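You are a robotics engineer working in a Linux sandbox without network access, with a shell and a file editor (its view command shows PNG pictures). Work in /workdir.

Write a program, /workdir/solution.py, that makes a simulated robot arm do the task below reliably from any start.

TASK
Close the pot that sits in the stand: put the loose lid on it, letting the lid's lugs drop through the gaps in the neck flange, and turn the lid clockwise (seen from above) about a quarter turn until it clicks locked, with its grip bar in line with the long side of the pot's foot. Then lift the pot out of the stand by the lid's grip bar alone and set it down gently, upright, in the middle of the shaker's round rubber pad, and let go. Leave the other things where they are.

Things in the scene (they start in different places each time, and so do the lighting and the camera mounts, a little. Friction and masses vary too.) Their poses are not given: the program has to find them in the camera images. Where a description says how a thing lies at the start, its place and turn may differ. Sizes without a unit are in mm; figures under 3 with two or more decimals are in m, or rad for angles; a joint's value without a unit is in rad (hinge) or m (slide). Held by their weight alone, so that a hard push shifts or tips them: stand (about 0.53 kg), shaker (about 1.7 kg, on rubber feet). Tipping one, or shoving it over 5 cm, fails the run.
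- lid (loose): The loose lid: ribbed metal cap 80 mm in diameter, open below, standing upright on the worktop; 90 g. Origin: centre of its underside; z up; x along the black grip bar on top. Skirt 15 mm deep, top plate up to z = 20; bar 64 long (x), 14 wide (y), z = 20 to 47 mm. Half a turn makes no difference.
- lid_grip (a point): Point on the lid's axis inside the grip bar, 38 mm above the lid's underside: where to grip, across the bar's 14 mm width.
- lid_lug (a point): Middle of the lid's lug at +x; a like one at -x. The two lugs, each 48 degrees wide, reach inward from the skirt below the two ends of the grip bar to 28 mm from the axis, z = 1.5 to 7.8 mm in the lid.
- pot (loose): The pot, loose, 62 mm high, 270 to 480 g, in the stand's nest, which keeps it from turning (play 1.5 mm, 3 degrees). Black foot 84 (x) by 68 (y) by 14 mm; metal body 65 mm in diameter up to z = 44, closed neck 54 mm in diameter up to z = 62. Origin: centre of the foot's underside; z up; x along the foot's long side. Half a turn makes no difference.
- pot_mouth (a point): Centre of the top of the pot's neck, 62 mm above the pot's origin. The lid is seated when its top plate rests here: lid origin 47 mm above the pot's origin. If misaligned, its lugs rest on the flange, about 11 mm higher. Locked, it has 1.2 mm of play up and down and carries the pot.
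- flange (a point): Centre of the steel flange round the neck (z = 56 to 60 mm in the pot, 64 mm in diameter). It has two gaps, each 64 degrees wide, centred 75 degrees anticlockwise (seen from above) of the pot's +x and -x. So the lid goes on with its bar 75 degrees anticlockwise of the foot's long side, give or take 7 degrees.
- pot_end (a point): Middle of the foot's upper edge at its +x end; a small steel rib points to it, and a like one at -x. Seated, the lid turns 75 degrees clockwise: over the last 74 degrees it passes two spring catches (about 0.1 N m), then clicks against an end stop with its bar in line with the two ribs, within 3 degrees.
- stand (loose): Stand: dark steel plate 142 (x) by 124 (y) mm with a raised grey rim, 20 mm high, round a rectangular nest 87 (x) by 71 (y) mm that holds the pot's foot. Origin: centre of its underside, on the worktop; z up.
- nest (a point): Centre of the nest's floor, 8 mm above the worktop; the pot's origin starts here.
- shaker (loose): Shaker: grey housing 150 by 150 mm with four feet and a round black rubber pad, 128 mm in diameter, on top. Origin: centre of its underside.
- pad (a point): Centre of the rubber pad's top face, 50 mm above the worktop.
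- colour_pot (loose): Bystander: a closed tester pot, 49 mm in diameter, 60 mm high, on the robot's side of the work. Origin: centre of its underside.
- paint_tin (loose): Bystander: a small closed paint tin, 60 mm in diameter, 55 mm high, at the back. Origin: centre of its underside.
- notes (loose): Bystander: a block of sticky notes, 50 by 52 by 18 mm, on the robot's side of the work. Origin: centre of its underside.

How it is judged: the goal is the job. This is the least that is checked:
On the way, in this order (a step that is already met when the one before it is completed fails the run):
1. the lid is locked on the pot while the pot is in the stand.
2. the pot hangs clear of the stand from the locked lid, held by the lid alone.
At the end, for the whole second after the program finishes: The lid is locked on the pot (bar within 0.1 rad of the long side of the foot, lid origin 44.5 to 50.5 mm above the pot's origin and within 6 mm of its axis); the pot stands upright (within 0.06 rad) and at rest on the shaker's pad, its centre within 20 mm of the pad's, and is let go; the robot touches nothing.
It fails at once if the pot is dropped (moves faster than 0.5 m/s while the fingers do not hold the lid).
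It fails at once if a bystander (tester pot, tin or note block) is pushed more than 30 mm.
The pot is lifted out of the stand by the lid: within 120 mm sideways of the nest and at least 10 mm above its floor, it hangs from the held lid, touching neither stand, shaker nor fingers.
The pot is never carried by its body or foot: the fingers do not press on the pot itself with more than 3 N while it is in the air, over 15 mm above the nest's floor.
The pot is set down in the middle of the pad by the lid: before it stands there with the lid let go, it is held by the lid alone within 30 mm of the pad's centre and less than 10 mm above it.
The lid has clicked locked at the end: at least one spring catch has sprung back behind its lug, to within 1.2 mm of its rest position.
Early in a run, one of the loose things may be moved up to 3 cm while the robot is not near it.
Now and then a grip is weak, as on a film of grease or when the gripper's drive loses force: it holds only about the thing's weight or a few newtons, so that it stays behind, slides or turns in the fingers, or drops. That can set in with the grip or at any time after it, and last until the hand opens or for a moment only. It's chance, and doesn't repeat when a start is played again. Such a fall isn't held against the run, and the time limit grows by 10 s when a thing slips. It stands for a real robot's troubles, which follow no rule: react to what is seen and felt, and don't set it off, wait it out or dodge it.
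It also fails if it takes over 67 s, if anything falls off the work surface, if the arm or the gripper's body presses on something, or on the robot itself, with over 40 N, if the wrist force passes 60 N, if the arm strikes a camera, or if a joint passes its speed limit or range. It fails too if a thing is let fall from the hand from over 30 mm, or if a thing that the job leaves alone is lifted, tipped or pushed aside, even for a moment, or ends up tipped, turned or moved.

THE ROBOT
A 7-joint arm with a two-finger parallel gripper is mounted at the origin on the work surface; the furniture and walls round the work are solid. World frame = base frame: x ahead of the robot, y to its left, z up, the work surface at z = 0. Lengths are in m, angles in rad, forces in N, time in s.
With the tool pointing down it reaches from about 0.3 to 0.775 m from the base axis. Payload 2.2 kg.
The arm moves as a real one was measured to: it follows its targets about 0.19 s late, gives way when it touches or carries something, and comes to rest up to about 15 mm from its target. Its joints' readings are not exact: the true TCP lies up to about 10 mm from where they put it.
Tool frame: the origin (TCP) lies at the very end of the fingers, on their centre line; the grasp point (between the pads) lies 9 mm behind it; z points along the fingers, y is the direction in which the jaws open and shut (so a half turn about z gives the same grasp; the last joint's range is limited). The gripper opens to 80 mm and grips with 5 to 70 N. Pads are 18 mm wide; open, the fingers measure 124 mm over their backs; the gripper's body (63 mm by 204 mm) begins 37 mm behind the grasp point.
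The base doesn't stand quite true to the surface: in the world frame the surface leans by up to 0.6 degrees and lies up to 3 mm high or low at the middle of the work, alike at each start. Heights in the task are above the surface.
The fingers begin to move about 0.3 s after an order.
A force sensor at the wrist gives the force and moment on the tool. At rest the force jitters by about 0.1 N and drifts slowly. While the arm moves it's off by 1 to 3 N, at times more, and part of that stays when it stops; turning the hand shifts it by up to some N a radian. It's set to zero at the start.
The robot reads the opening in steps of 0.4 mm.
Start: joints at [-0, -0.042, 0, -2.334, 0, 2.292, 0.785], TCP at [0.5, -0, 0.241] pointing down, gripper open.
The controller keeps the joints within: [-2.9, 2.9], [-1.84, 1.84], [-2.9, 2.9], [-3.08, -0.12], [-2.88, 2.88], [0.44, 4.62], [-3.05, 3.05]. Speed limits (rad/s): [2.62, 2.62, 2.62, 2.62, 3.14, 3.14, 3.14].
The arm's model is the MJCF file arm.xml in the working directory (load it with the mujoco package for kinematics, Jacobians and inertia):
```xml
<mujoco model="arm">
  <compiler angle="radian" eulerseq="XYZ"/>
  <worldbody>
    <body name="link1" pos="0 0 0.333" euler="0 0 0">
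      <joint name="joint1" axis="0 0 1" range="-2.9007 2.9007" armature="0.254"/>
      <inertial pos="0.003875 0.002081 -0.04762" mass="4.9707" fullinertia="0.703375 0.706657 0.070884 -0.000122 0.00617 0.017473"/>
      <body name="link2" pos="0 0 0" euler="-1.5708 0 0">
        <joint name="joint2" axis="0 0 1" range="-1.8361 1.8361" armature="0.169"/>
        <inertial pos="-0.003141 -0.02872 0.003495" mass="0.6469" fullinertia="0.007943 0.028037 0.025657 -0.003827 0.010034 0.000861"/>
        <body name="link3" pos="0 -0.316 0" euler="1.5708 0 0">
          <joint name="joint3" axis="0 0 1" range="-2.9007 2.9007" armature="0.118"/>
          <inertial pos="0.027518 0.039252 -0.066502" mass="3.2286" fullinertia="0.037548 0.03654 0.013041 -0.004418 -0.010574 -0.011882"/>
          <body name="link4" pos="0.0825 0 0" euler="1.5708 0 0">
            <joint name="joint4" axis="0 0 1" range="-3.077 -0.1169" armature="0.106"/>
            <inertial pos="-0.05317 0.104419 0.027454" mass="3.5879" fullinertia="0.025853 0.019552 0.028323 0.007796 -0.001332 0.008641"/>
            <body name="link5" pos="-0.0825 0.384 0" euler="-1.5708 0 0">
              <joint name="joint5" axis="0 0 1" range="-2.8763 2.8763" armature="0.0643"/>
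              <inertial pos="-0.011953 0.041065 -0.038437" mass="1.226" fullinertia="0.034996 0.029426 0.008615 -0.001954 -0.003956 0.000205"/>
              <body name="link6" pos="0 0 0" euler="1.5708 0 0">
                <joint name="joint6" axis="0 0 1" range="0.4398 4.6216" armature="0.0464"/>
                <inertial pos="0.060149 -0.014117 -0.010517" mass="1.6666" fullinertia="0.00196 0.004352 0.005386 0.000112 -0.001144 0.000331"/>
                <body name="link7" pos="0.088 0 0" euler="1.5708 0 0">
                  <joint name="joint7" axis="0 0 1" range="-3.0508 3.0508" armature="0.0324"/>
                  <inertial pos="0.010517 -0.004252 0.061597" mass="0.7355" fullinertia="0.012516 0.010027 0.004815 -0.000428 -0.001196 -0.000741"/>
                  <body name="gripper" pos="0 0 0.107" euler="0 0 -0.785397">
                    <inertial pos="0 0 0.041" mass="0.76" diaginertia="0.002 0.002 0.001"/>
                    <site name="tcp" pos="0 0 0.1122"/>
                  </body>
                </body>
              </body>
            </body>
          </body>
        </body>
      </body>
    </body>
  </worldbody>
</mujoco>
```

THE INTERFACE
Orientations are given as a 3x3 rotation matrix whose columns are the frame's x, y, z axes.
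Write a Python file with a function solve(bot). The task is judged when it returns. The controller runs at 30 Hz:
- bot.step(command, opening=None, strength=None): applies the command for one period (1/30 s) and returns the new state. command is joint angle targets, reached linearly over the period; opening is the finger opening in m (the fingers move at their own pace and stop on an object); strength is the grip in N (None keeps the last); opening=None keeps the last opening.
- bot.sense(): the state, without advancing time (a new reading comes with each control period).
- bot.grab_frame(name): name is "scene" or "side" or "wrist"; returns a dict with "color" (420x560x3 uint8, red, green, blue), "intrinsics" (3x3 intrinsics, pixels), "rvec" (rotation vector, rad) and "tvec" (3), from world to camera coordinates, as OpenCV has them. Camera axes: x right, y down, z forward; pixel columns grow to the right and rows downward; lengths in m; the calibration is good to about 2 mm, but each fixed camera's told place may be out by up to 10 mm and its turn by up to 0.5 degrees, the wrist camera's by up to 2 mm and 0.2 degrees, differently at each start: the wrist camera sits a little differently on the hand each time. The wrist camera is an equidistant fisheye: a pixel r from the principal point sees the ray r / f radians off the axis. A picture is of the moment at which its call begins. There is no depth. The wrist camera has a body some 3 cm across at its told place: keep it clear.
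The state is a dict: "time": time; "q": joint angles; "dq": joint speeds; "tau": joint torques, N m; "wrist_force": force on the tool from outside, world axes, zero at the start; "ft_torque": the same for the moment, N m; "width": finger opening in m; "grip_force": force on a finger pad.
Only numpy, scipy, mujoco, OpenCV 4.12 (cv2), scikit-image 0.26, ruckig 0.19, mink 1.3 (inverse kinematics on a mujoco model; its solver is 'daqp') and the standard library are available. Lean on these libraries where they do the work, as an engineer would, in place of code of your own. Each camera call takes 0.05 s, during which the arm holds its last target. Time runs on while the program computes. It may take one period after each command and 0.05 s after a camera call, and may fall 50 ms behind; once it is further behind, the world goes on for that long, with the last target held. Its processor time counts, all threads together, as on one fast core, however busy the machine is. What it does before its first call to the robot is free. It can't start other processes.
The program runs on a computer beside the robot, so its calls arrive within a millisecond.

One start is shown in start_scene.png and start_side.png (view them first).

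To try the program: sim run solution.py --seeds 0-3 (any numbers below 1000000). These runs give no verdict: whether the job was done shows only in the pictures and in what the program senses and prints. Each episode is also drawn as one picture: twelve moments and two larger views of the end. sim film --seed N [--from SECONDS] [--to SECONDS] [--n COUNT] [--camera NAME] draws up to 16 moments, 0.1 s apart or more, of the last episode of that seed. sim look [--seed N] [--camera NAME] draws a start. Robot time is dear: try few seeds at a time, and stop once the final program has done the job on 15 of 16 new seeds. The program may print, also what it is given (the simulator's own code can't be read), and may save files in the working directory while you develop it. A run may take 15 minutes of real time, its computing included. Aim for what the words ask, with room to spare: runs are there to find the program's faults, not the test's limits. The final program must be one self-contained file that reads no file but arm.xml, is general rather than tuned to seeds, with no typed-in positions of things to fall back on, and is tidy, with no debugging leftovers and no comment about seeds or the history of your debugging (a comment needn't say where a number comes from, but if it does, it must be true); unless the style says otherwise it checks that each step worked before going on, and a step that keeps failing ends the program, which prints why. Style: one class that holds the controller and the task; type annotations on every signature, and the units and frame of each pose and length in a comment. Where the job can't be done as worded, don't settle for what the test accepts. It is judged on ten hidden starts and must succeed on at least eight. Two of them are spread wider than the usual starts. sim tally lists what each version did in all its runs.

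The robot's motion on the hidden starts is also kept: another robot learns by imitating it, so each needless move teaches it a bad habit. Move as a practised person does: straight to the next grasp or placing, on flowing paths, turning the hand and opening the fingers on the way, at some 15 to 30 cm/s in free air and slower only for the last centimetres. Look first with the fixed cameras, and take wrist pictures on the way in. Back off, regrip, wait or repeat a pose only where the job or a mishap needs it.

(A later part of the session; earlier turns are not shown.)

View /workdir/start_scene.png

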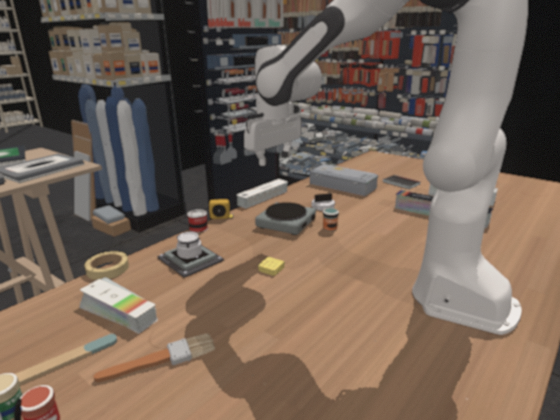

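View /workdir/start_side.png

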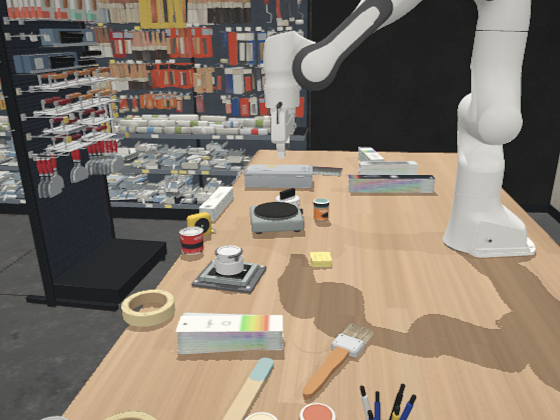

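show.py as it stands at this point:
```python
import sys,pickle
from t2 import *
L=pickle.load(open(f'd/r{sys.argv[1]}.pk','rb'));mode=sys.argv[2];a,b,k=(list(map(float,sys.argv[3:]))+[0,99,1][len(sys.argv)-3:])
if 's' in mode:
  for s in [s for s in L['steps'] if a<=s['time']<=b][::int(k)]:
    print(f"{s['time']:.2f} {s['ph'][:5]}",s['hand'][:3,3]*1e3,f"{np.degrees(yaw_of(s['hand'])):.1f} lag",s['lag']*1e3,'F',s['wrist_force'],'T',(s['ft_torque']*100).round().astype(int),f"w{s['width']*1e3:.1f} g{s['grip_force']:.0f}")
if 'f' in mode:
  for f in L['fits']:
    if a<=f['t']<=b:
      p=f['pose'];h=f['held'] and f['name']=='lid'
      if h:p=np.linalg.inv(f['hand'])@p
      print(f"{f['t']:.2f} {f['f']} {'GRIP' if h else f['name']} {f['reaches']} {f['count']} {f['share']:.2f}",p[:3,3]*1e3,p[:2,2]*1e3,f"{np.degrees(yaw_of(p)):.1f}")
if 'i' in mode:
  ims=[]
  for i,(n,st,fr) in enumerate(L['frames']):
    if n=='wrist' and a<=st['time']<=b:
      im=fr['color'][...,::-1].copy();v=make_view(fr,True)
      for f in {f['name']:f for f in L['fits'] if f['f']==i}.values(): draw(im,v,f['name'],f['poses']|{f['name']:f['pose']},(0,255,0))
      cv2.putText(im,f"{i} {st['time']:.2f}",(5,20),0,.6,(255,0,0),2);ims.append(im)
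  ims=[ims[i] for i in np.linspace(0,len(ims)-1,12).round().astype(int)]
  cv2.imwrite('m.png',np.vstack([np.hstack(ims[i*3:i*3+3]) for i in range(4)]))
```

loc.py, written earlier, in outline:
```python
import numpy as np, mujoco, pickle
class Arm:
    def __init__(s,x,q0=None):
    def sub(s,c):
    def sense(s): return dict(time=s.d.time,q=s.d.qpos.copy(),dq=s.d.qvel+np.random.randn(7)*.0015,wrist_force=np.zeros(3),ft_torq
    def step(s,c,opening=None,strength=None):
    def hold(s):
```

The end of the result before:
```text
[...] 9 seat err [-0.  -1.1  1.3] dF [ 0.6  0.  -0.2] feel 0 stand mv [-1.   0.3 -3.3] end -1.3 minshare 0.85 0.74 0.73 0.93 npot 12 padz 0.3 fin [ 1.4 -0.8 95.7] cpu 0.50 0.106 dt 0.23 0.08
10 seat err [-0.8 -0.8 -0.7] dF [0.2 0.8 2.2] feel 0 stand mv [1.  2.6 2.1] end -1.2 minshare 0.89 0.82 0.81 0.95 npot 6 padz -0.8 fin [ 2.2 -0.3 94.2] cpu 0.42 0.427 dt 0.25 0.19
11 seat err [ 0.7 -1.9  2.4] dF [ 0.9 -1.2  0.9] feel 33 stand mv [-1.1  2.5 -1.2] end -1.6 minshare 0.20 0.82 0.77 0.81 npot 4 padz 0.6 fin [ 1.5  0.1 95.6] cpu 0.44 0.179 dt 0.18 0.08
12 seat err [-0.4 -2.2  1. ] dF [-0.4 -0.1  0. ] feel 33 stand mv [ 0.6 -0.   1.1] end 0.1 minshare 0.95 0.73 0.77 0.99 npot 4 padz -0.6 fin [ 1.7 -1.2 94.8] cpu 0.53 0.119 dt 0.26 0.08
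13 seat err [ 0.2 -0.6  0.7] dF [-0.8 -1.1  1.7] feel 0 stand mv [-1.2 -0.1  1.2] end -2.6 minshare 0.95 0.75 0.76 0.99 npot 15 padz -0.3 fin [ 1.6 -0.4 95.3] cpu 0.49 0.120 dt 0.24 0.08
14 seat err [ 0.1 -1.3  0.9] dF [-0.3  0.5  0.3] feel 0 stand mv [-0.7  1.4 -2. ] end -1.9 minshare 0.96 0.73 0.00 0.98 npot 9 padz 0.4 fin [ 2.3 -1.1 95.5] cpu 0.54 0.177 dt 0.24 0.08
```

```bash
cd /workdir; python show.py 5 f 3.6 7.2; python show.py 5 s 5.1 7 3; python show.py 11 f 3 6.2; python show.py 11 s 4.2 6 3;python show.py 12 f 3 6.2; python show.py 12 s 4.2 6 3; python show.py 10 sf 4.2 7.1 4
```

```bash
cd /workdir; cp $(grep 'seed 10 drawn' run.log | sed 's/.*picture: //') m.png
```

View /workdir/m.png

```text
3.78 15 GRIP (8, 4) 77 0.95 [  0.2   0.3 -27. ] [-0.2 -0.5] -0.0
4.03 16 GRIP (8, 4) 77 0.96 [  0.1   0.3 -27.1] [-0.2 -0.6] -0.0
4.28 17 GRIP (8, 4) 77 0.92 [  0.1   0.3 -27.2] [-0.3 -0.6] -0.0
4.53 18 GRIP (8, 4) 77 0.94 [  0.2   0.3 -27. ] [-0.4 -0.6] -0.0
4.78 19 GRIP (8, 4) 77 0.96 [  0.2   0.3 -27.1] [-0.4 -0.9] -0.0
4.78 19 stand (16, 9) 163 0.85 [470.7 221.5  -4.6] [-3.9  8.5] 170.2
4.78 19 stand (6, 3) 162 0.90 [470.7 221.6  -4.7] [-4.5  8.2] 170.2
4.78 19 pot (5, 3) 85 0.78 [470.2 222.1   3.4] [-4.5  8.2] 169.8
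5.03 20 GRIP (8, 4) 64 0.84 [  0.2   0.4 -27.1] [-0.5 -1.1] -0.1
5.03 20 stand (7, 3) 156 0.94 [471.3 221.3  -4.4] [-7.5  8.9] 170.2
5.03 20 pot (5, 3) 54 0.83 [471.  221.6   3.7] [-7.4  8.9] 169.8
5.28 21 GRIP (8, 4) 68 0.81 [  0.1   0.4 -27.1] [-0.6 -1.3] -0.1
5.28 21 stand (7, 3) 170 0.84 [471.3 220.9  -4. ] [-9.3  6.3] 170.2
5.28 21 pot (5, 3) 25 0.92 [471.1 221.    4.1] [-9.2  6.4] 169.8
5.53 22 GRIP (8, 4) 61 0.77 [  0.    0.3 -27.2] [-0.6 -1.4] -0.1
5.53 22 stand (7, 3) 184 0.82 [471.2 221.2  -3.6] [-9.8  5.3] 170.2
5.53 22 pot (5, 3) 16 1.00 [471.  221.2   4.5] [-9.8  5.5] 169.9
6.85 23 GRIP (8, 4) 61 0.79 [  0.    0.3 -27.3] [-0.6 -1.4] -0.1
6.85 23 stand (7, 3) 202 0.77 [471.  221.4  -3.5] [-9.5  6.7] 170.2
6.85 23 pot (5, 3) 15 0.00 [470.7 221.4   4.7] [-9.5  6.8] 169.9
7.10 24 GRIP (8, 4) 60 0.75 [ -0.    0.4 -27.3] [-0.6 -1.5] -0.1
7.10 24 stand (7, 3) 206 0.78 [470.7 221.3  -3.6] [-9.   7.5] 170.2
7.10 24 pot (5, 3) 15 0.00 [470.4 221.3   4.5] [-9.   7.6] 169.9
5.12 seat_ [464.  191.8 138.5] 62.3 lag [-0.8 -2.   0.8 -0.   3.  -0. ] F [-0.4 -0.5  0.5] T [-6  6  7] w13.6 g60
5.22 seat_ [468.9 211.8 130.7] 64.6 lag [-1.7 -2.   2.   0.3 -1.4  0.5] F [-0.6 -0.9  0.3] T [4 9 9] w13.6 g60
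5.37 seat_ [471.6 219.  120.4] 64.9 lag [-3.1 -1.1  1.7 -0.4  0.3  1. ] F [-1.  -1.2 -1.2] T [-9  8  5] w13.6 g60
5.47 seat_ [472.4 222.2 103.9] 64.8 lag [-2.4 -0.5  2.6  0.7 -2.3  1.2] F [-1.5 -0.6 -3. ] T [-8 16  8] w13.6 g60
5.62 seat_ [472.5 222.2  98.1] 64.8 lag [-2.4 -0.7  1.6  0.5 -1.   1.8] F [-1.  -1.6 -0.5] T [-9  9  6] w13.6 g60
5.72 seat_ [472.6 222.2  95.2] 64.8 lag [-2.1 -0.7  0.6  1.  -1.5  2.3] F [-1.2 -1.3 -0.6] T [-12  11   7] w13.6 g60
5.82 seat_ [472.5 222.2  92.8] 64.9 lag [-2.  -0.7 -0.1  0.5 -0.4  1.3] F [-2.  -2.1  4.2] T [-21  37   5] w13.6 g60
5.92 feel_ [472.5 222.2  91.7] 64.9 lag [-2.  -0.7 -2.   0.2  0.4  1.5] F [-1.9 -1.6 -0.1] T [-13  23   5] w13.6 g60
6.02 feel_ [472.  221.9  90.3] 65.0 lag [-0.6 -0.2 -2.2  1.4 -2.1  1.2] F [-1.4 -1.5 -1. ] T [-8 13  6] w13.6 g60
6.12 feel_ [471.6 221.7  88.4] 65.5 lag [ 0.3  0.8 -0.2  2.7 -4.9  0.9] F [-1.3 -1.5 -1.4] T [-12  12   6] w13.6 g60
6.22 feel_ [471.6 222.   87.3] 66.1 lag [-0.2  1.3  0.8  2.  -3.7  1.3] F [-1.3 -1.7 -0.6] T [-11   7   6] w13.6 g60
6.32 feel_ [470.3 222.4  86.5] 66.6 lag [-0.1  1.1  1.6  2.2 -4.1  0.6] F [-1.7 -1.4 -1.1] T [-10  11   6] w13.6 g60
6.42 feel_ [469.1 222.3  85.5] 66.9 lag [ 0.   0.8  2.6  1.8 -3.6  0.5] F [-0.5 -1.5 -0.9] T [-9 -5  6] w13.6 g60
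6.52 feel_ [468.7 221.7  84.9] 66.9 lag [-0.3  0.3  3.3  1.  -2.1 -0. ] F [-0.5 -1.  -0.9] T [ 5 -1  6] w13.6 g60
6.62 feel_ [468.3 220.4  84.3] 66.6 lag [ 0.   0.3  3.9  1.6 -3.4 -1.6] F [-1.  -0.9 -1.3] T [1 6 7] w13.6 g60
6.72 feel_ [469. 219.  84.] 65.9 lag [ 0.2  0.6  4.2  1.5 -3.2 -1. ] F [-1.6 -0.5  0. ] T [24 12  8] w13.6 g60
6.82 feel_ [470.2 218.9  83.1] 65.2 lag [ 0.3  0.1  5.   1.6 -3.4 -2.2] F [-2.1 -0.8 -0.5] T [ 8 28  7] w13.6 g60
6.97 lock_ [470.8 219.2  79.8] 64.0 lag [ 1.5  0.3  3.3  3.3 -7.  -2.1] F [-1.9 -1.4  8.7] T [20 21  4] w13.6 g60
3.18 13 GRIP (8, 4) 77 0.96 [  0.2   0.4 -26.3] [-0.1 -0. ] 0.0
3.43 14 GRIP (8, 4) 77 0.99 [  0.2   0.4 -26.2] [-0.1 -0.1] 0.0
3.68 15 GRIP (8, 4) 77 0.99 [  0.2   0.4 -26.2] [-0.1 -0. ] 0.0
3.68 15 stand (16, 9) 111 0.71 [ 475.2 -122.8   -4.4] [-15.1  -5.8] 157.3
3.68 15 stand (6, 3) 98 0.78 [ 474.2 -123.    -6.4] [-4.4 -5.9] 157.2
3.68 15 pot (5, 3) 47 0.49 [ 474.4 -122.8    1.6] [-4.5 -5.9] 157.2
3.93 16 GRIP (8, 4) 77 0.99 [  0.2   0.4 -26.2] [-0.1 -0.1] 0.0
3.93 16 stand (7, 3) 186 0.77 [ 476.2 -124.    -4.2] [-11.5   4.6] 157.7
3.93 16 pot (5, 3) 84 0.61 [ 476.3 -124.7    3.8] [-11.6   4.5] 158.1
4.18 17 GRIP (8, 4) 62 0.94 [  0.2   0.4 -26.2] [-0.1 -0.2] 0.0
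4.18 17 stand (7, 3) 136 0.90 [ 477.3 -124.2   -3.3] [-11.3   7.7] 158.2
4.18 17 pot (5, 3) 39 0.62 [ 477.4 -124.7    4.7] [-11.4   7.6] 158.7
4.43 18 GRIP (8, 4) 61 0.93 [  0.1   0.4 -26.3] [-0.  -0.3] -0.0
4.43 18 stand (7, 3) 171 0.84 [ 477.7 -125.    -3.6] [-10.4  10.7] 158.5
4.43 18 pot (5, 3) 16 1.00 [ 477.8 -125.4    4.4] [-10.4  10.5] 158.9
5.92 19 GRIP (8, 4) 62 0.92 [  0.1   0.4 -26.4] [-0.  -0.5] -0.0
5.92 19 stand (7, 3) 203 0.92 [ 477.6 -124.6   -2.4] [-9.1 13.5] 158.5
5.92 19 pot (5, 3) 14 0.14 [ 477.6 -125.1    5.6] [-9.1 13.3] 159.0
6.17 20 GRIP (8, 4) 62 0.95 [  0.2   0.5 -26.2] [-0.1 -0.5] -0.0
6.17 20 stand (7, 3) 202 0.93 [ 477.1 -124.5   -2.3] [-7.9 14.7] 158.5
6.17 20 pot (5, 3) 13 0.46 [ 477.2 -125.     5.7] [-7.9 14.5] 158.9
4.27 seat_ [ 477.8 -141.   135.3] 52.9 lag [-0.8 -0.4 -0.1 -0.2  1.7  0. ] F [ 1.1  0.7 -0.2] T [-1  0  0] w13.6 g60
4.37 seat_ [ 476.7 -127.4  125. ] 53.2 lag [-0.8 -1.5 -0.7 -1.2  0.7  0.8] F [ 2.2  1.4 -1.1] T [10  8  0] w13.6 g60
4.52 seat_ [ 477.3 -123.9  114. ] 53.6 lag [-1.1 -1.1 -0.6 -0.4  2.6 -1.5] F [ 1.1  0.3 -1. ] T [-5  3 -2] w13.6 g60
4.62 seat_ [ 476.6 -123.5   99.5] 53.7 lag [-0.  -0.9  1.  -2.   0.3  0.2] F [ 0.   0.7 -2.1] T [ 2 10 -1] w13.6 g60
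4.72 seat_ [ 477.7 -123.9   94.9] 53.9 lag [-0.8 -0.7  1.2 -0.8 -0.6 -1.1] F [ 1.2  0.3 -0.8] T [-2  2 -1] w13.6 g60
4.82 feel_ [ 479.  -124.4   93. ] 54.0 lag [-1.9 -0.5  0.1 -0.5  0.8 -1.1] F [-0.1  1.5  3.4] T [33 45  0] w13.6 g60
4.92 feel_ [ 478.9 -124.4   92. ] 54.0 lag [-1.6 -0.5 -1.8 -0.7  0.6 -0.8] F [ 1.   0.5 -1.1] T [ 0  5 -1] w13.6 g60
5.02 feel_ [ 478.9 -124.4   90.2] 54.0 lag [-0.5 -0.1 -0.7 -1.5 -2.1  2.4] F [ 0.8 -0.5 -1.3] T [-2 11 -1] w13.6 g60
5.12 feel_ [ 478.4 -123.8   89.2] 54.6 lag [ 0.2  0.2  0.3 -2.  -4.   3. ] F [ 0.7  0.4 -0.4] T [-1  4  0] w13.6 g60
5.22 feel_ [ 478.1 -123.    88.7] 55.1 lag [-0.4 -0.   0.8 -1.7 -2.6  2.8] F [ 1.2  0.4 -1. ] T [-1  4 -1] w13.6 g60
5.32 feel_ [ 476.7 -122.7   87.6] 55.6 lag [-0.1 -0.3  1.9 -2.1 -4.   2.9] F [ 1.4  0.3 -0.8] T [-7 -7  0] w13.6 g60
5.42 feel_ [ 476.1 -123.2   87.1] 55.7 lag [-0.5 -0.4  2.4 -1.6 -1.9  2.5] F [ 1.8  0.5 -0.6] T [  1 -13  -1] w13.6 g60
5.52 feel_ [ 475.4 -124.4   86.9] 55.6 lag [-0.4 -0.5  2.6 -1.7 -2.2  2.1] F [ 1.8  1.  -0.5] T [10 -6  0] w13.6 g60
5.62 feel_ [ 475.2 -125.6   86.4] 55.2 lag [ 0.1 -0.6  3.1 -1.8 -2.9  1. ] F [ 1.1  1.3 -0.6] T [19  0 -1] w13.6 g60
5.72 feel_ [ 476.3 -126.4   85.2] 54.5 lag [ 0.  -0.8  4.3 -2.  -3.6  1.1] F [ 0.3  1.3 -0.3] T [38 14  0] w13.6 g60
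5.82 feel_ [ 477.4 -126.6   83.4] 53.7 lag [ 0.4 -0.8  6.1 -2.4 -5.2  0.9] F [ 0.4  0.9 -0.5] T [32 20  0] w13.6 g60
5.92 lock_ [ 478.3 -126.2   81.6] 52.7 lag [ 0.8 -0.6  0.6 -2.9 -7.2  1.6] F [ 0.8  0.5 -0.8] T [-1 21 -1] w13.6 g60
3.04 12 GRIP (8, 4) 77 0.95 [  0.3   0.9 -26.8] [-1.   0.2] 0.0
3.29 13 GRIP (8, 4) 77 0.96 [  0.3   0.9 -26.8] [-1.2  0.2] 0.0
3.54 14 GRIP (8, 4) 77 0.96 [  0.3   0.9 -26.8] [-1.4  0.2] 0.0
3.79 15 GRIP (8, 4) 74 0.86 [  0.4   0.9 -26.9] [-1.6  0.1] 0.0
3.79 15 stand (16, 9) 173 0.98 [611.8 275.   -1.9] [-5.2 14.2] 165.3
3.79 15 stand (6, 3) 174 0.98 [611.8 275.   -1.9] [-4.5 13. ] 165.3
3.79 15 pot (5, 3) 75 0.87 [611.5 275.    6.1] [-4.5 13. ] 165.4
4.04 16 GRIP (8, 4) 64 0.91 [  0.2   0.9 -27. ] [-1.8  0.2] 0.0
4.04 16 stand (7, 3) 139 0.96 [611.7 273.9  -1.7] [-5.4 13.8] 165.3
4.04 16 pot (5, 3) 31 0.90 [611.6 274.2   6.3] [-5.5 13.7] 165.4
4.29 17 GRIP (8, 4) 61 0.82 [  0.2   0.9 -27. ] [-1.9  0.1] 0.0
4.29 17 stand (7, 3) 178 0.82 [611.7 274.8  -1.2] [-6.9 13. ] 165.3
4.29 17 pot (5, 3) 16 1.00 [611.5 275.    6.9] [-7.  12.9] 165.4
5.88 18 GRIP (8, 4) 61 0.84 [ -0.    0.9 -27.1] [-2.   0.1] 0.0
5.88 18 stand (7, 3) 204 0.83 [611.5 275.1  -0.9] [-7.2 13. ] 165.3
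5.88 18 pot (5, 3) 15 0.13 [611.3 275.3   7.2] [-7.2 12.9] 165.5
6.12 19 GRIP (8, 4) 61 0.80 [  0.    1.  -27.2] [-2.2  0.2] 0.0
6.12 19 stand (7, 3) 203 0.77 [611.2 274.8  -1.1] [-8.1 11.4] 165.3
6.12 19 pot (5, 3) 13 0.38 [611.  274.9   7. ] [-8.1 11.3] 165.5
4.22 seat_ [612.3 274.  115.2] 60.4 lag [-2.   0.5  2.   1.4 -2.1 -0.9] F [ 0.7  0.7 -1.8] T [13 -4  1] w13.6 g60
4.38 seat_ [614.  275.  105.2] 60.5 lag [-2.2  0.1  2.1 -0.2  0.  -1.7] F [ 0.6 -0.5 -1.7] T [ 2  5 -1] w13.6 g60
4.47 seat_ [613.3 274.7  99. ] 60.5 lag [-1.6  0.4  1.2  0.8 -2.6 -1.4] F [ 0.  -0.9 -1. ] T [-2  9  0] w13.6 g60
4.58 seat_ [614.  275.1  99.1] 60.5 lag [-2.3  0.3  0.3 -0.7  0.3 -1.2] F [ 0.7 -0.8  0. ] T [2 0 1] w13.6 g60
4.67 seat_ [613.6 274.9  97.3] 60.5 lag [-1.9  0.4 -0.5 -0.4 -0.6 -1.2] F [ 0.4 -0.6 -1. ] T [ 0  7 -1] w13.6 g60
4.78 feel_ [613.6 274.9  94.9] 60.5 lag [-1.9  0.4 -1.1 -0.9  0.3 -1.1] F [-0.9 -1.1  5. ] T [-3 67  4] w13.6 g60
4.88 feel_ [613.8 275.1  94.8] 60.5 lag [-2.   0.2 -3.9 -1.3  1.3 -1.2] F [-1.3 -1.3  3.8] T [-10  60   2] w13.6 g60
4.97 feel_ [613.8 275.1  95. ] 60.6 lag [-0.8  0.7 -4.8 -0.7 -0.1  1.7] F [-0.1 -0.9  2.3] T [ 4 30 -2] w13.6 g60
5.08 feel_ [613.9 275.4  95. ] 61.1 lag [-0.8  1.3 -4.8 -0.6 -0.2  2.2] F [ 0.1 -1.8  1.8] T [-17  24   0] w13.6 g60
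5.17 feel_ [613.5 275.7  94.8] 61.6 lag [-1.3  1.5 -4.6 -0.4 -0.5  2.2] F [ 0.4 -1.1  2.7] T [-19  17   1] w13.6 g60
5.28 feel_ [612.6 275.9  94. ] 62.1 lag [-1.5  1.4 -3.8  0.2 -1.9  2.2] F [ 1.  -0.5 -0.6] T [ 3  3 -1] w13.6 g60
5.38 feel_ [610.6 275.7  91.5] 62.3 lag [-0.6  0.9 -1.3  0.6 -3.   1.9] F [ 0.7 -0.3 -1.2] T [ 8 -2  0] w13.6 g60
5.47 feel_ [609.7 275.   89.6] 62.2 lag [-0.2  0.4  0.6  0.  -2.1  0.2] F [ 0.4 -0.1 -0.5] T [21 -9  0] w13.6 g60
5.58 feel_ [609.6 273.9  88.9] 61.8 lag [ 0.2  0.2  1.4  0.2 -2.5 -0.1] F [ 0.7  0.5 -0.7] T [30 -4  0] w13.6 g60
5.67 feel_ [610.4 272.9  88.1] 61.1 lag [ 0.4  0.2  2.1  0.3 -2.8 -0.4] F [ 0.3 -0.1 -1.3] T [20  5  0] w13.6 g60
5.78 feel_ [611.6 273.   86.5] 60.2 lag [ 0.6 -0.1  3.7  0.4 -2.9 -0.7] F [-0.3  0.4 -0.2] T [21 23  0] w13.6 g60
5.88 lock_ [612.6 273.4  84.3] 59.3 lag [ 1.   0.   0.8  0.7 -3.6 -0.1] F [-0.1 -0.7 -0.2] T [ 5 25  1] w13.6 g60
4.22 seat_ [462.9 291.4 106.8] 58.8 lag [-1.  -0.3  1.5  0.5 -0.6  1. ] F [ 0.1 -0.4 -1.1] T [2 3 0] w14.0 g17
4.35 seat_ [462.5 291.3  96.3] 58.8 lag [-0.5  0.3  2.9  2.1 -2.   1.3] F [ 0.2 -1.4 -1.6] T [1 3 0] w14.0 g17
4.48 seat_ [462.7 291.5  93.8] 58.8 lag [-0.5 -0.1  0.9  1.4 -0.5  1.4] F [-0.  -1.5 -0.7] T [2 6 0] w14.0 g17
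4.62 seat_ [462.8 291.6  91.4] 58.8 lag [-0.5 -0.2 -0.7  0.8  0.4  1.4] F [ 0.7 -1.7 -0.9] T [ 2  3 -1] w14.0 g17
4.75 seat_ [462.6 291.5  87.3] 58.8 lag [-0.2 -0.1 -0.6  0.9 -0.   1.3] F [ 0.2 -1.4 -1. ] T [ 0  5 -1] w14.0 g17
4.88 seat_ [462.7 291.7  83.1] 58.8 lag [-0.4 -0.3 -0.4  0.6  0.1  1.2] F [ 0.3 -0.7 -0.9] T [ 2  4 -1] w14.0 g17
5.02 seat_ [462.7 291.7  79.2] 58.8 lag [-0.4 -0.3 -0.5  0.1  0.5  1.1] F [-0.4 -1.5  1.3] T [ 4 18  0] w14.0 g17
5.15 seat_ [463.3 292.2  77.3] 58.8 lag [-1.  -0.8 -2.5 -0.7  1.7  1.1] F [-0.4 -1.4  1.6] T [ 8 11  0] w14.0 g17
5.33 recov [463.8 292.5  74.6] 58.8 lag [-0.7 -0.4 -1.4 -2.7  4.5  1.1] F [ 0.6 -0.6 11. ] T [36 23 -2] w14.0 g18
5.47 recov [464.2 292.6  74.7] 58.8 lag [-0.8 -0.5 -2.  -1.4  2.6  1.1] F [-0.5 -1.2  0.7] T [ 7 30 -1] w14.0 g16
5.60 recov [464.2 292.6  74.7] 58.8 lag [-0.8 -0.5 -2.  -1.4  2.6  1.1] F [-0.3 -1.1  0.9] T [ 8 25 -1] w14.0 g17
5.73 recov [464.3 292.4  74.7] 58.8 lag [-1.  -0.3 -2.  -1.2  2.6  1.5] F [ 1.2 -1.7  0.9] T [-6 -9 -1] w23.0 g0
6.08 grasp [464.5 292.3  75.2] 58.8 lag [-0.9  0.1  2.8  0.4  0.6  1.2] F [-0.5 -1.1 -1. ] T [ 0  8 -2] w42.1 g0
6.21 grasp [464.9 292.3  95.6] 58.9 lag [-1.6 -0.1  0.9  1.9 -0.3 -0. ] F [-0.  -1.7  0.6] T [ 4  0 -1] w42.1 g0
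6.39 grasp [463.5 292.2 105.4] 59.0 lag [-1.2  0.3 -0.8  0.6  0.4 -0.3] F [-0.  -1.8  0.1] T [-2 11  0] w42.1 g0
6.53 grasp [460.6 292.3 103.6] 59.1 lag [-1.2  0.5 -0.6  1.1  1.  -0.4] F [ 0.3 -0.9  0.4] T [2 4 0] w42.1 g0
6.66 grasp [460.  292.1  93.9] 59.1 lag [-1.   0.8  0.   1.8 -0.2  0.7] F [ 0.9 -1.8 -0.6] T [-1  6  0] w41.0 g0
6.79 grasp [459.8 292.   85. ] 59.1 lag [-0.8  1.   0.5  1.4  0.6  0.7] F [ 0.3 -1.6 -0.4] T [ 0  5 -1] w29.6 g0
6.92 grasp [459.3 291.7  80.8] 59.1 lag [-0.4  1.3  1.   2.1 -0.5  0.6] F [ 0.5 -1.2 -0. ] T [-1  5  0] w16.4 g0
5.25 17 GRIP (8, 4) 64 0.55 [ -2.2   2.2 -25.9] [-1.8 -1.3] -0.1
5.25 17 GRIP (28, 16) 64 0.77 [ -0.6   1.8 -20.7] [-17.9  -3.9] 0.6
5.25 17 GRIP (10, 4) 64 0.83 [ -1.4   2.3 -21.9] [-12.4   0.7] -0.6
5.25 17 stand (7, 3) 205 0.98 [460.7 292.   -3.1] [-12.5   1.3] 164.1
5.25 17 pot (5, 3) 13 1.00 [460.6 291.9   5.1] [-12.4   1.4] 163.9
5.73 18 lid (22, 14) 71 0.85 [459.3 293.9  53.3] [-18.2 -13.5] 59.2
5.73 18 lid (10, 6) 65 0.88 [459.2 293.6  53. ] [-16.9  -9. ] 59.2
5.73 18 lid (5, 3) 64 0.92 [459.1 293.5  53. ] [-16.2  -8.5] 59.2
5.73 18 lid (22, 14) 71 0.76 [461.5 295.   55.3] [-60.4 -24.9] 59.9
5.73 18 lid (10, 6) 64 0.91 [459.1 293.6  53. ] [-15.4  -8.8] 59.1
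5.73 18 lid (5, 3) 64 0.92 [459.  293.4  52.8] [-11.7  -7. ] 59.2
5.73 18 lid (22, 14) 72 0.86 [458.9 293.6  52.9] [-10.5  -7.6] 59.0
5.73 18 lid (10, 6) 70 0.87 [458.8 293.3  52.7] [-8.3 -4.1] 59.1
5.73 18 lid (5, 3) 68 0.88 [458.9 293.3  52.7] [-9.6 -3.4] 59.1
5.73 18 lid (22, 14) 72 0.86 [458.9 293.7  52.9] [-11.6 -13.2] 59.1
5.73 18 lid (10, 6) 74 0.91 [458.6 293.4  52.7] [-5.1 -7.9] 59.0
5.73 18 lid (5, 3) 73 0.89 [458.7 293.4  52.7] [-6.3 -8.3] 59.1
5.99 19 lid (7, 3) 82 0.94 [459.2 293.6  53.2] [-15.6  -8.5] 59.2
6.24 20 lid (7, 3) 113 0.93 [459.3 293.2  52.6] [-15.3  -8.5] 59.1
6.96 21 GRIP (8, 4) 65 0.82 [  1.1   2.  -27.5] [-0.  -0.2] -0.0
```

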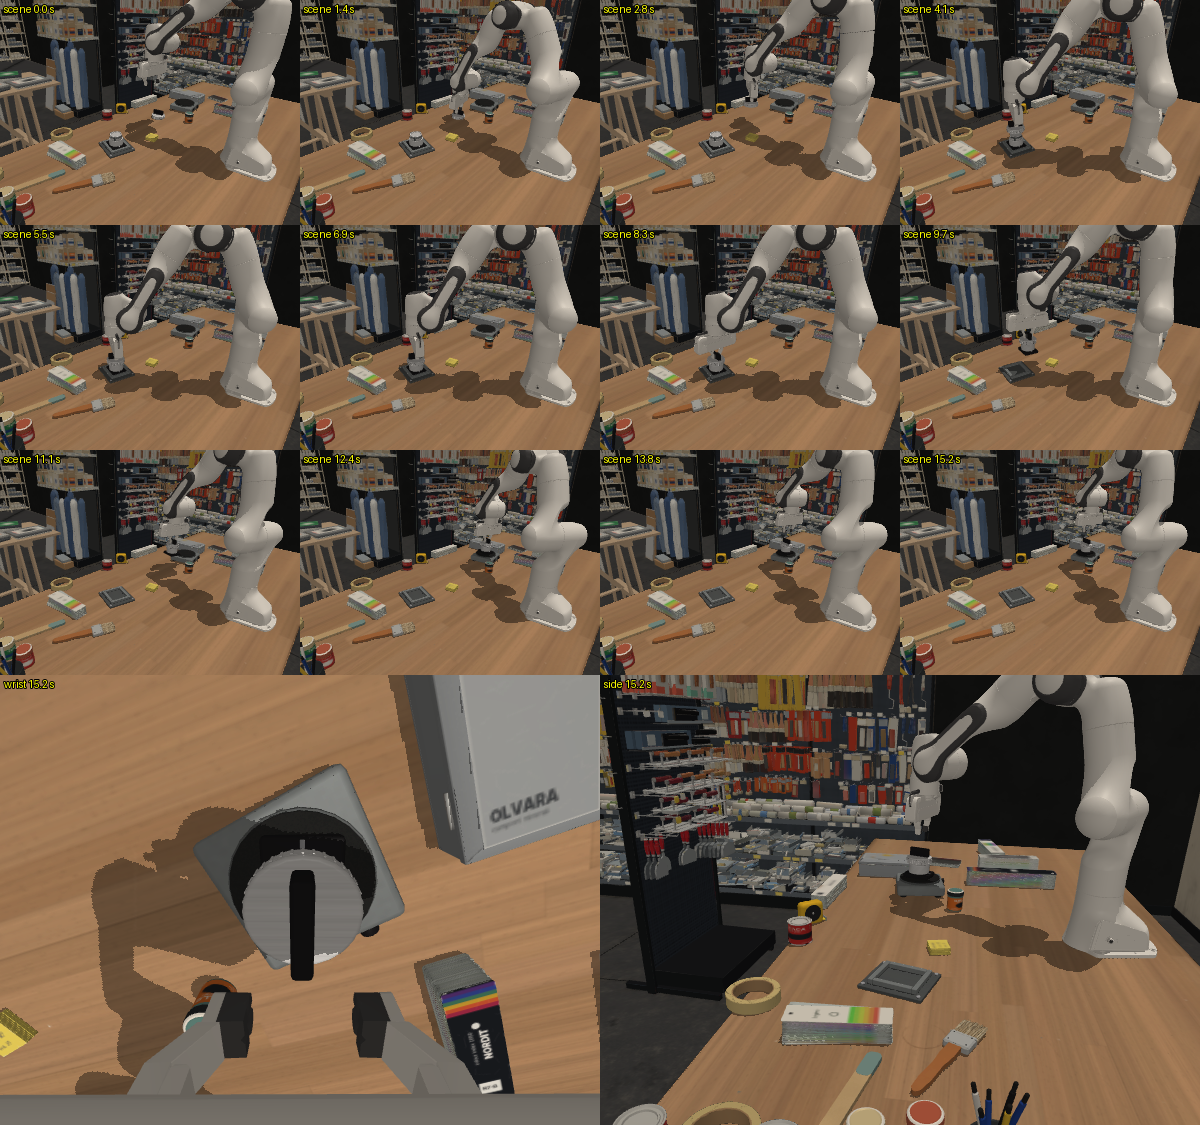

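```bash
cd /workdir; cat > id2.py <<'E'
from loc import *
import glob
np.set_printoptions(precision=3,suppress=True,linewidth=170)
m=mujoco.MjModel.from_xml_path('arm.xml');d=mujoco.MjData(m);R=[];R2=[]
for fn in glob.glob('d/r[1-9]*.pk'):
    S=pickle.load(open(fn,'rb'))['steps'];T=[];Q=[]
    for i,s in enumerate(S):
        if i and s['time']-T[-1]>.04: T.append(s['time']-1/30);Q.append(Q[-1])
        T.append(s['time']);Q.append(s['cmd'])
    Q=np.array(Q);J=np.zeros((6,7))
    for a,b in zip(S[3:],S[4:]):
        if b['time']-a['time']>.04 or a['ph'] not in('grasp_lid','seat_lid') or (a['ph']=='seat_lid' and a['hand'][2,3]<.098):continue
        q=(a['q']+b['q'])/2;v=(b['q']-a['q'])*30;acc=(b['dq']-a['dq'])*30
        c=np.array([np.interp(np.linspace(a['time'],b['time'],7)-.07,T,Q[:,j]).mean() for j in range(7)])
        d.qpos[:]=q;d.qvel[:]=0;mujoco.mj_forward(m,d);g=d.qfrc_bias.copy();d.qvel[:]=v;mujoco.mj_forward(m,d);mujoco.mj_jacBody(m,d,J[:3],J[3:],8);Ma=np.zeros(7);mujoco.mj_mulM(m,d,Ma,acc);e=c-q
        t=KQ*e-DQ*v+J.T@(KX*(J@e)-DX*(J@v))-Ma-(d.qfrc_bias-g)-J[2]*.9*(a['ph']=='seat_lid')
        R.append([t,v,g,acc,np.minimum(abs(a['dq']),abs(b['dq']))*(a['dq']*b['dq']>0)])
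R=np.array(R)
for j in range(7):
    t,v,g,acc,mv=R[:,:,j].T;k=mv>.008
    if k.sum()<20: continue
    for cols in([0,1,2],[0,1,2,3],[0,1,2,3,4],[0,1,2,3,4,5,6]):
        A=np.c_[np.sign(v),v,v*0+1,g,np.sign(v)*abs(g),acc,np.sign(v)*np.exp(-abs(v)/.05)][k][:,cols];x=np.linalg.lstsq(A,t[k],rcond=None)[0];print(j+1,k.sum(),x,(A@x-t[k]).std().round(3),'g',g.mean().round(1))
E
python id2.py
```

```text
1 748 [1.06  0.116 0.175] 0.443 g 0.0
1 748 [1.06  0.116 0.175 0.   ] 0.443 g 0.0
1 748 [1.06  0.116 0.175 0.    0.   ] 0.443 g 0.0
1 748 [ 1.191 -0.216  0.177  0.     0.    -0.097 -0.503] 0.429 g 0.0
2 1050 [ 1.155  0.234 -1.178] 0.21 g -35.5
2 1050 [ 1.17   0.199 -1.031  0.004] 0.208 g -35.5
2 1050 [ 0.523  0.132 -0.524  0.019  0.02 ] 0.196 g -35.5
2 1050 [ 0.587  0.106 -0.366  0.023  0.017 -0.093  0.037] 0.177 g -35.5
4 847 [0.713 0.651 0.909] 0.168 g 18.0
4 847 [ 0.766  0.502 -0.257  0.063] 0.14 g 18.0
4 847 [ 0.652  0.489 -0.179  0.059  0.006] 0.14 g 18.0
4 847 [ 0.647  0.511 -0.148  0.058  0.005 -0.057  0.038] 0.129 g 18.0
5 289 [0.806 0.491 0.039] 0.133 g 0.4
5 289 [ 0.81   0.432  0.142 -0.265] 0.132 g 0.4
5 289 [ 0.988  0.434  0.308 -0.688 -0.457] 0.131 g 0.4
5 289 [ 0.874  0.734  0.234 -0.528 -0.274 -0.035  0.049] 0.128 g 0.4
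6 996 [0.742 0.486 0.084] 0.072 g 2.3
6 996 [ 0.738  0.51   1.333 -0.536] 0.07 g 2.3
6 996 [ 0.639  0.51   1.389 -0.56   0.043] 0.07 g 2.3
6 996 [ 0.563  0.405  1.33  -0.534  0.09   0.002 -0.112] 0.068 g 2.3
7 822 [ 0.036  0.789 -0.021] 0.625 g 0.0
7 822 [ 0.034  0.788 -0.039 78.62 ] 0.625 g 0.0
7 822 [ -0.01    0.806  -0.041  92.266 110.988] 0.624 g 0.0
7 822 [-0.109  0.887 -0.045 63.069 43.417 -0.009  0.712] 0.613 g 0.0
```

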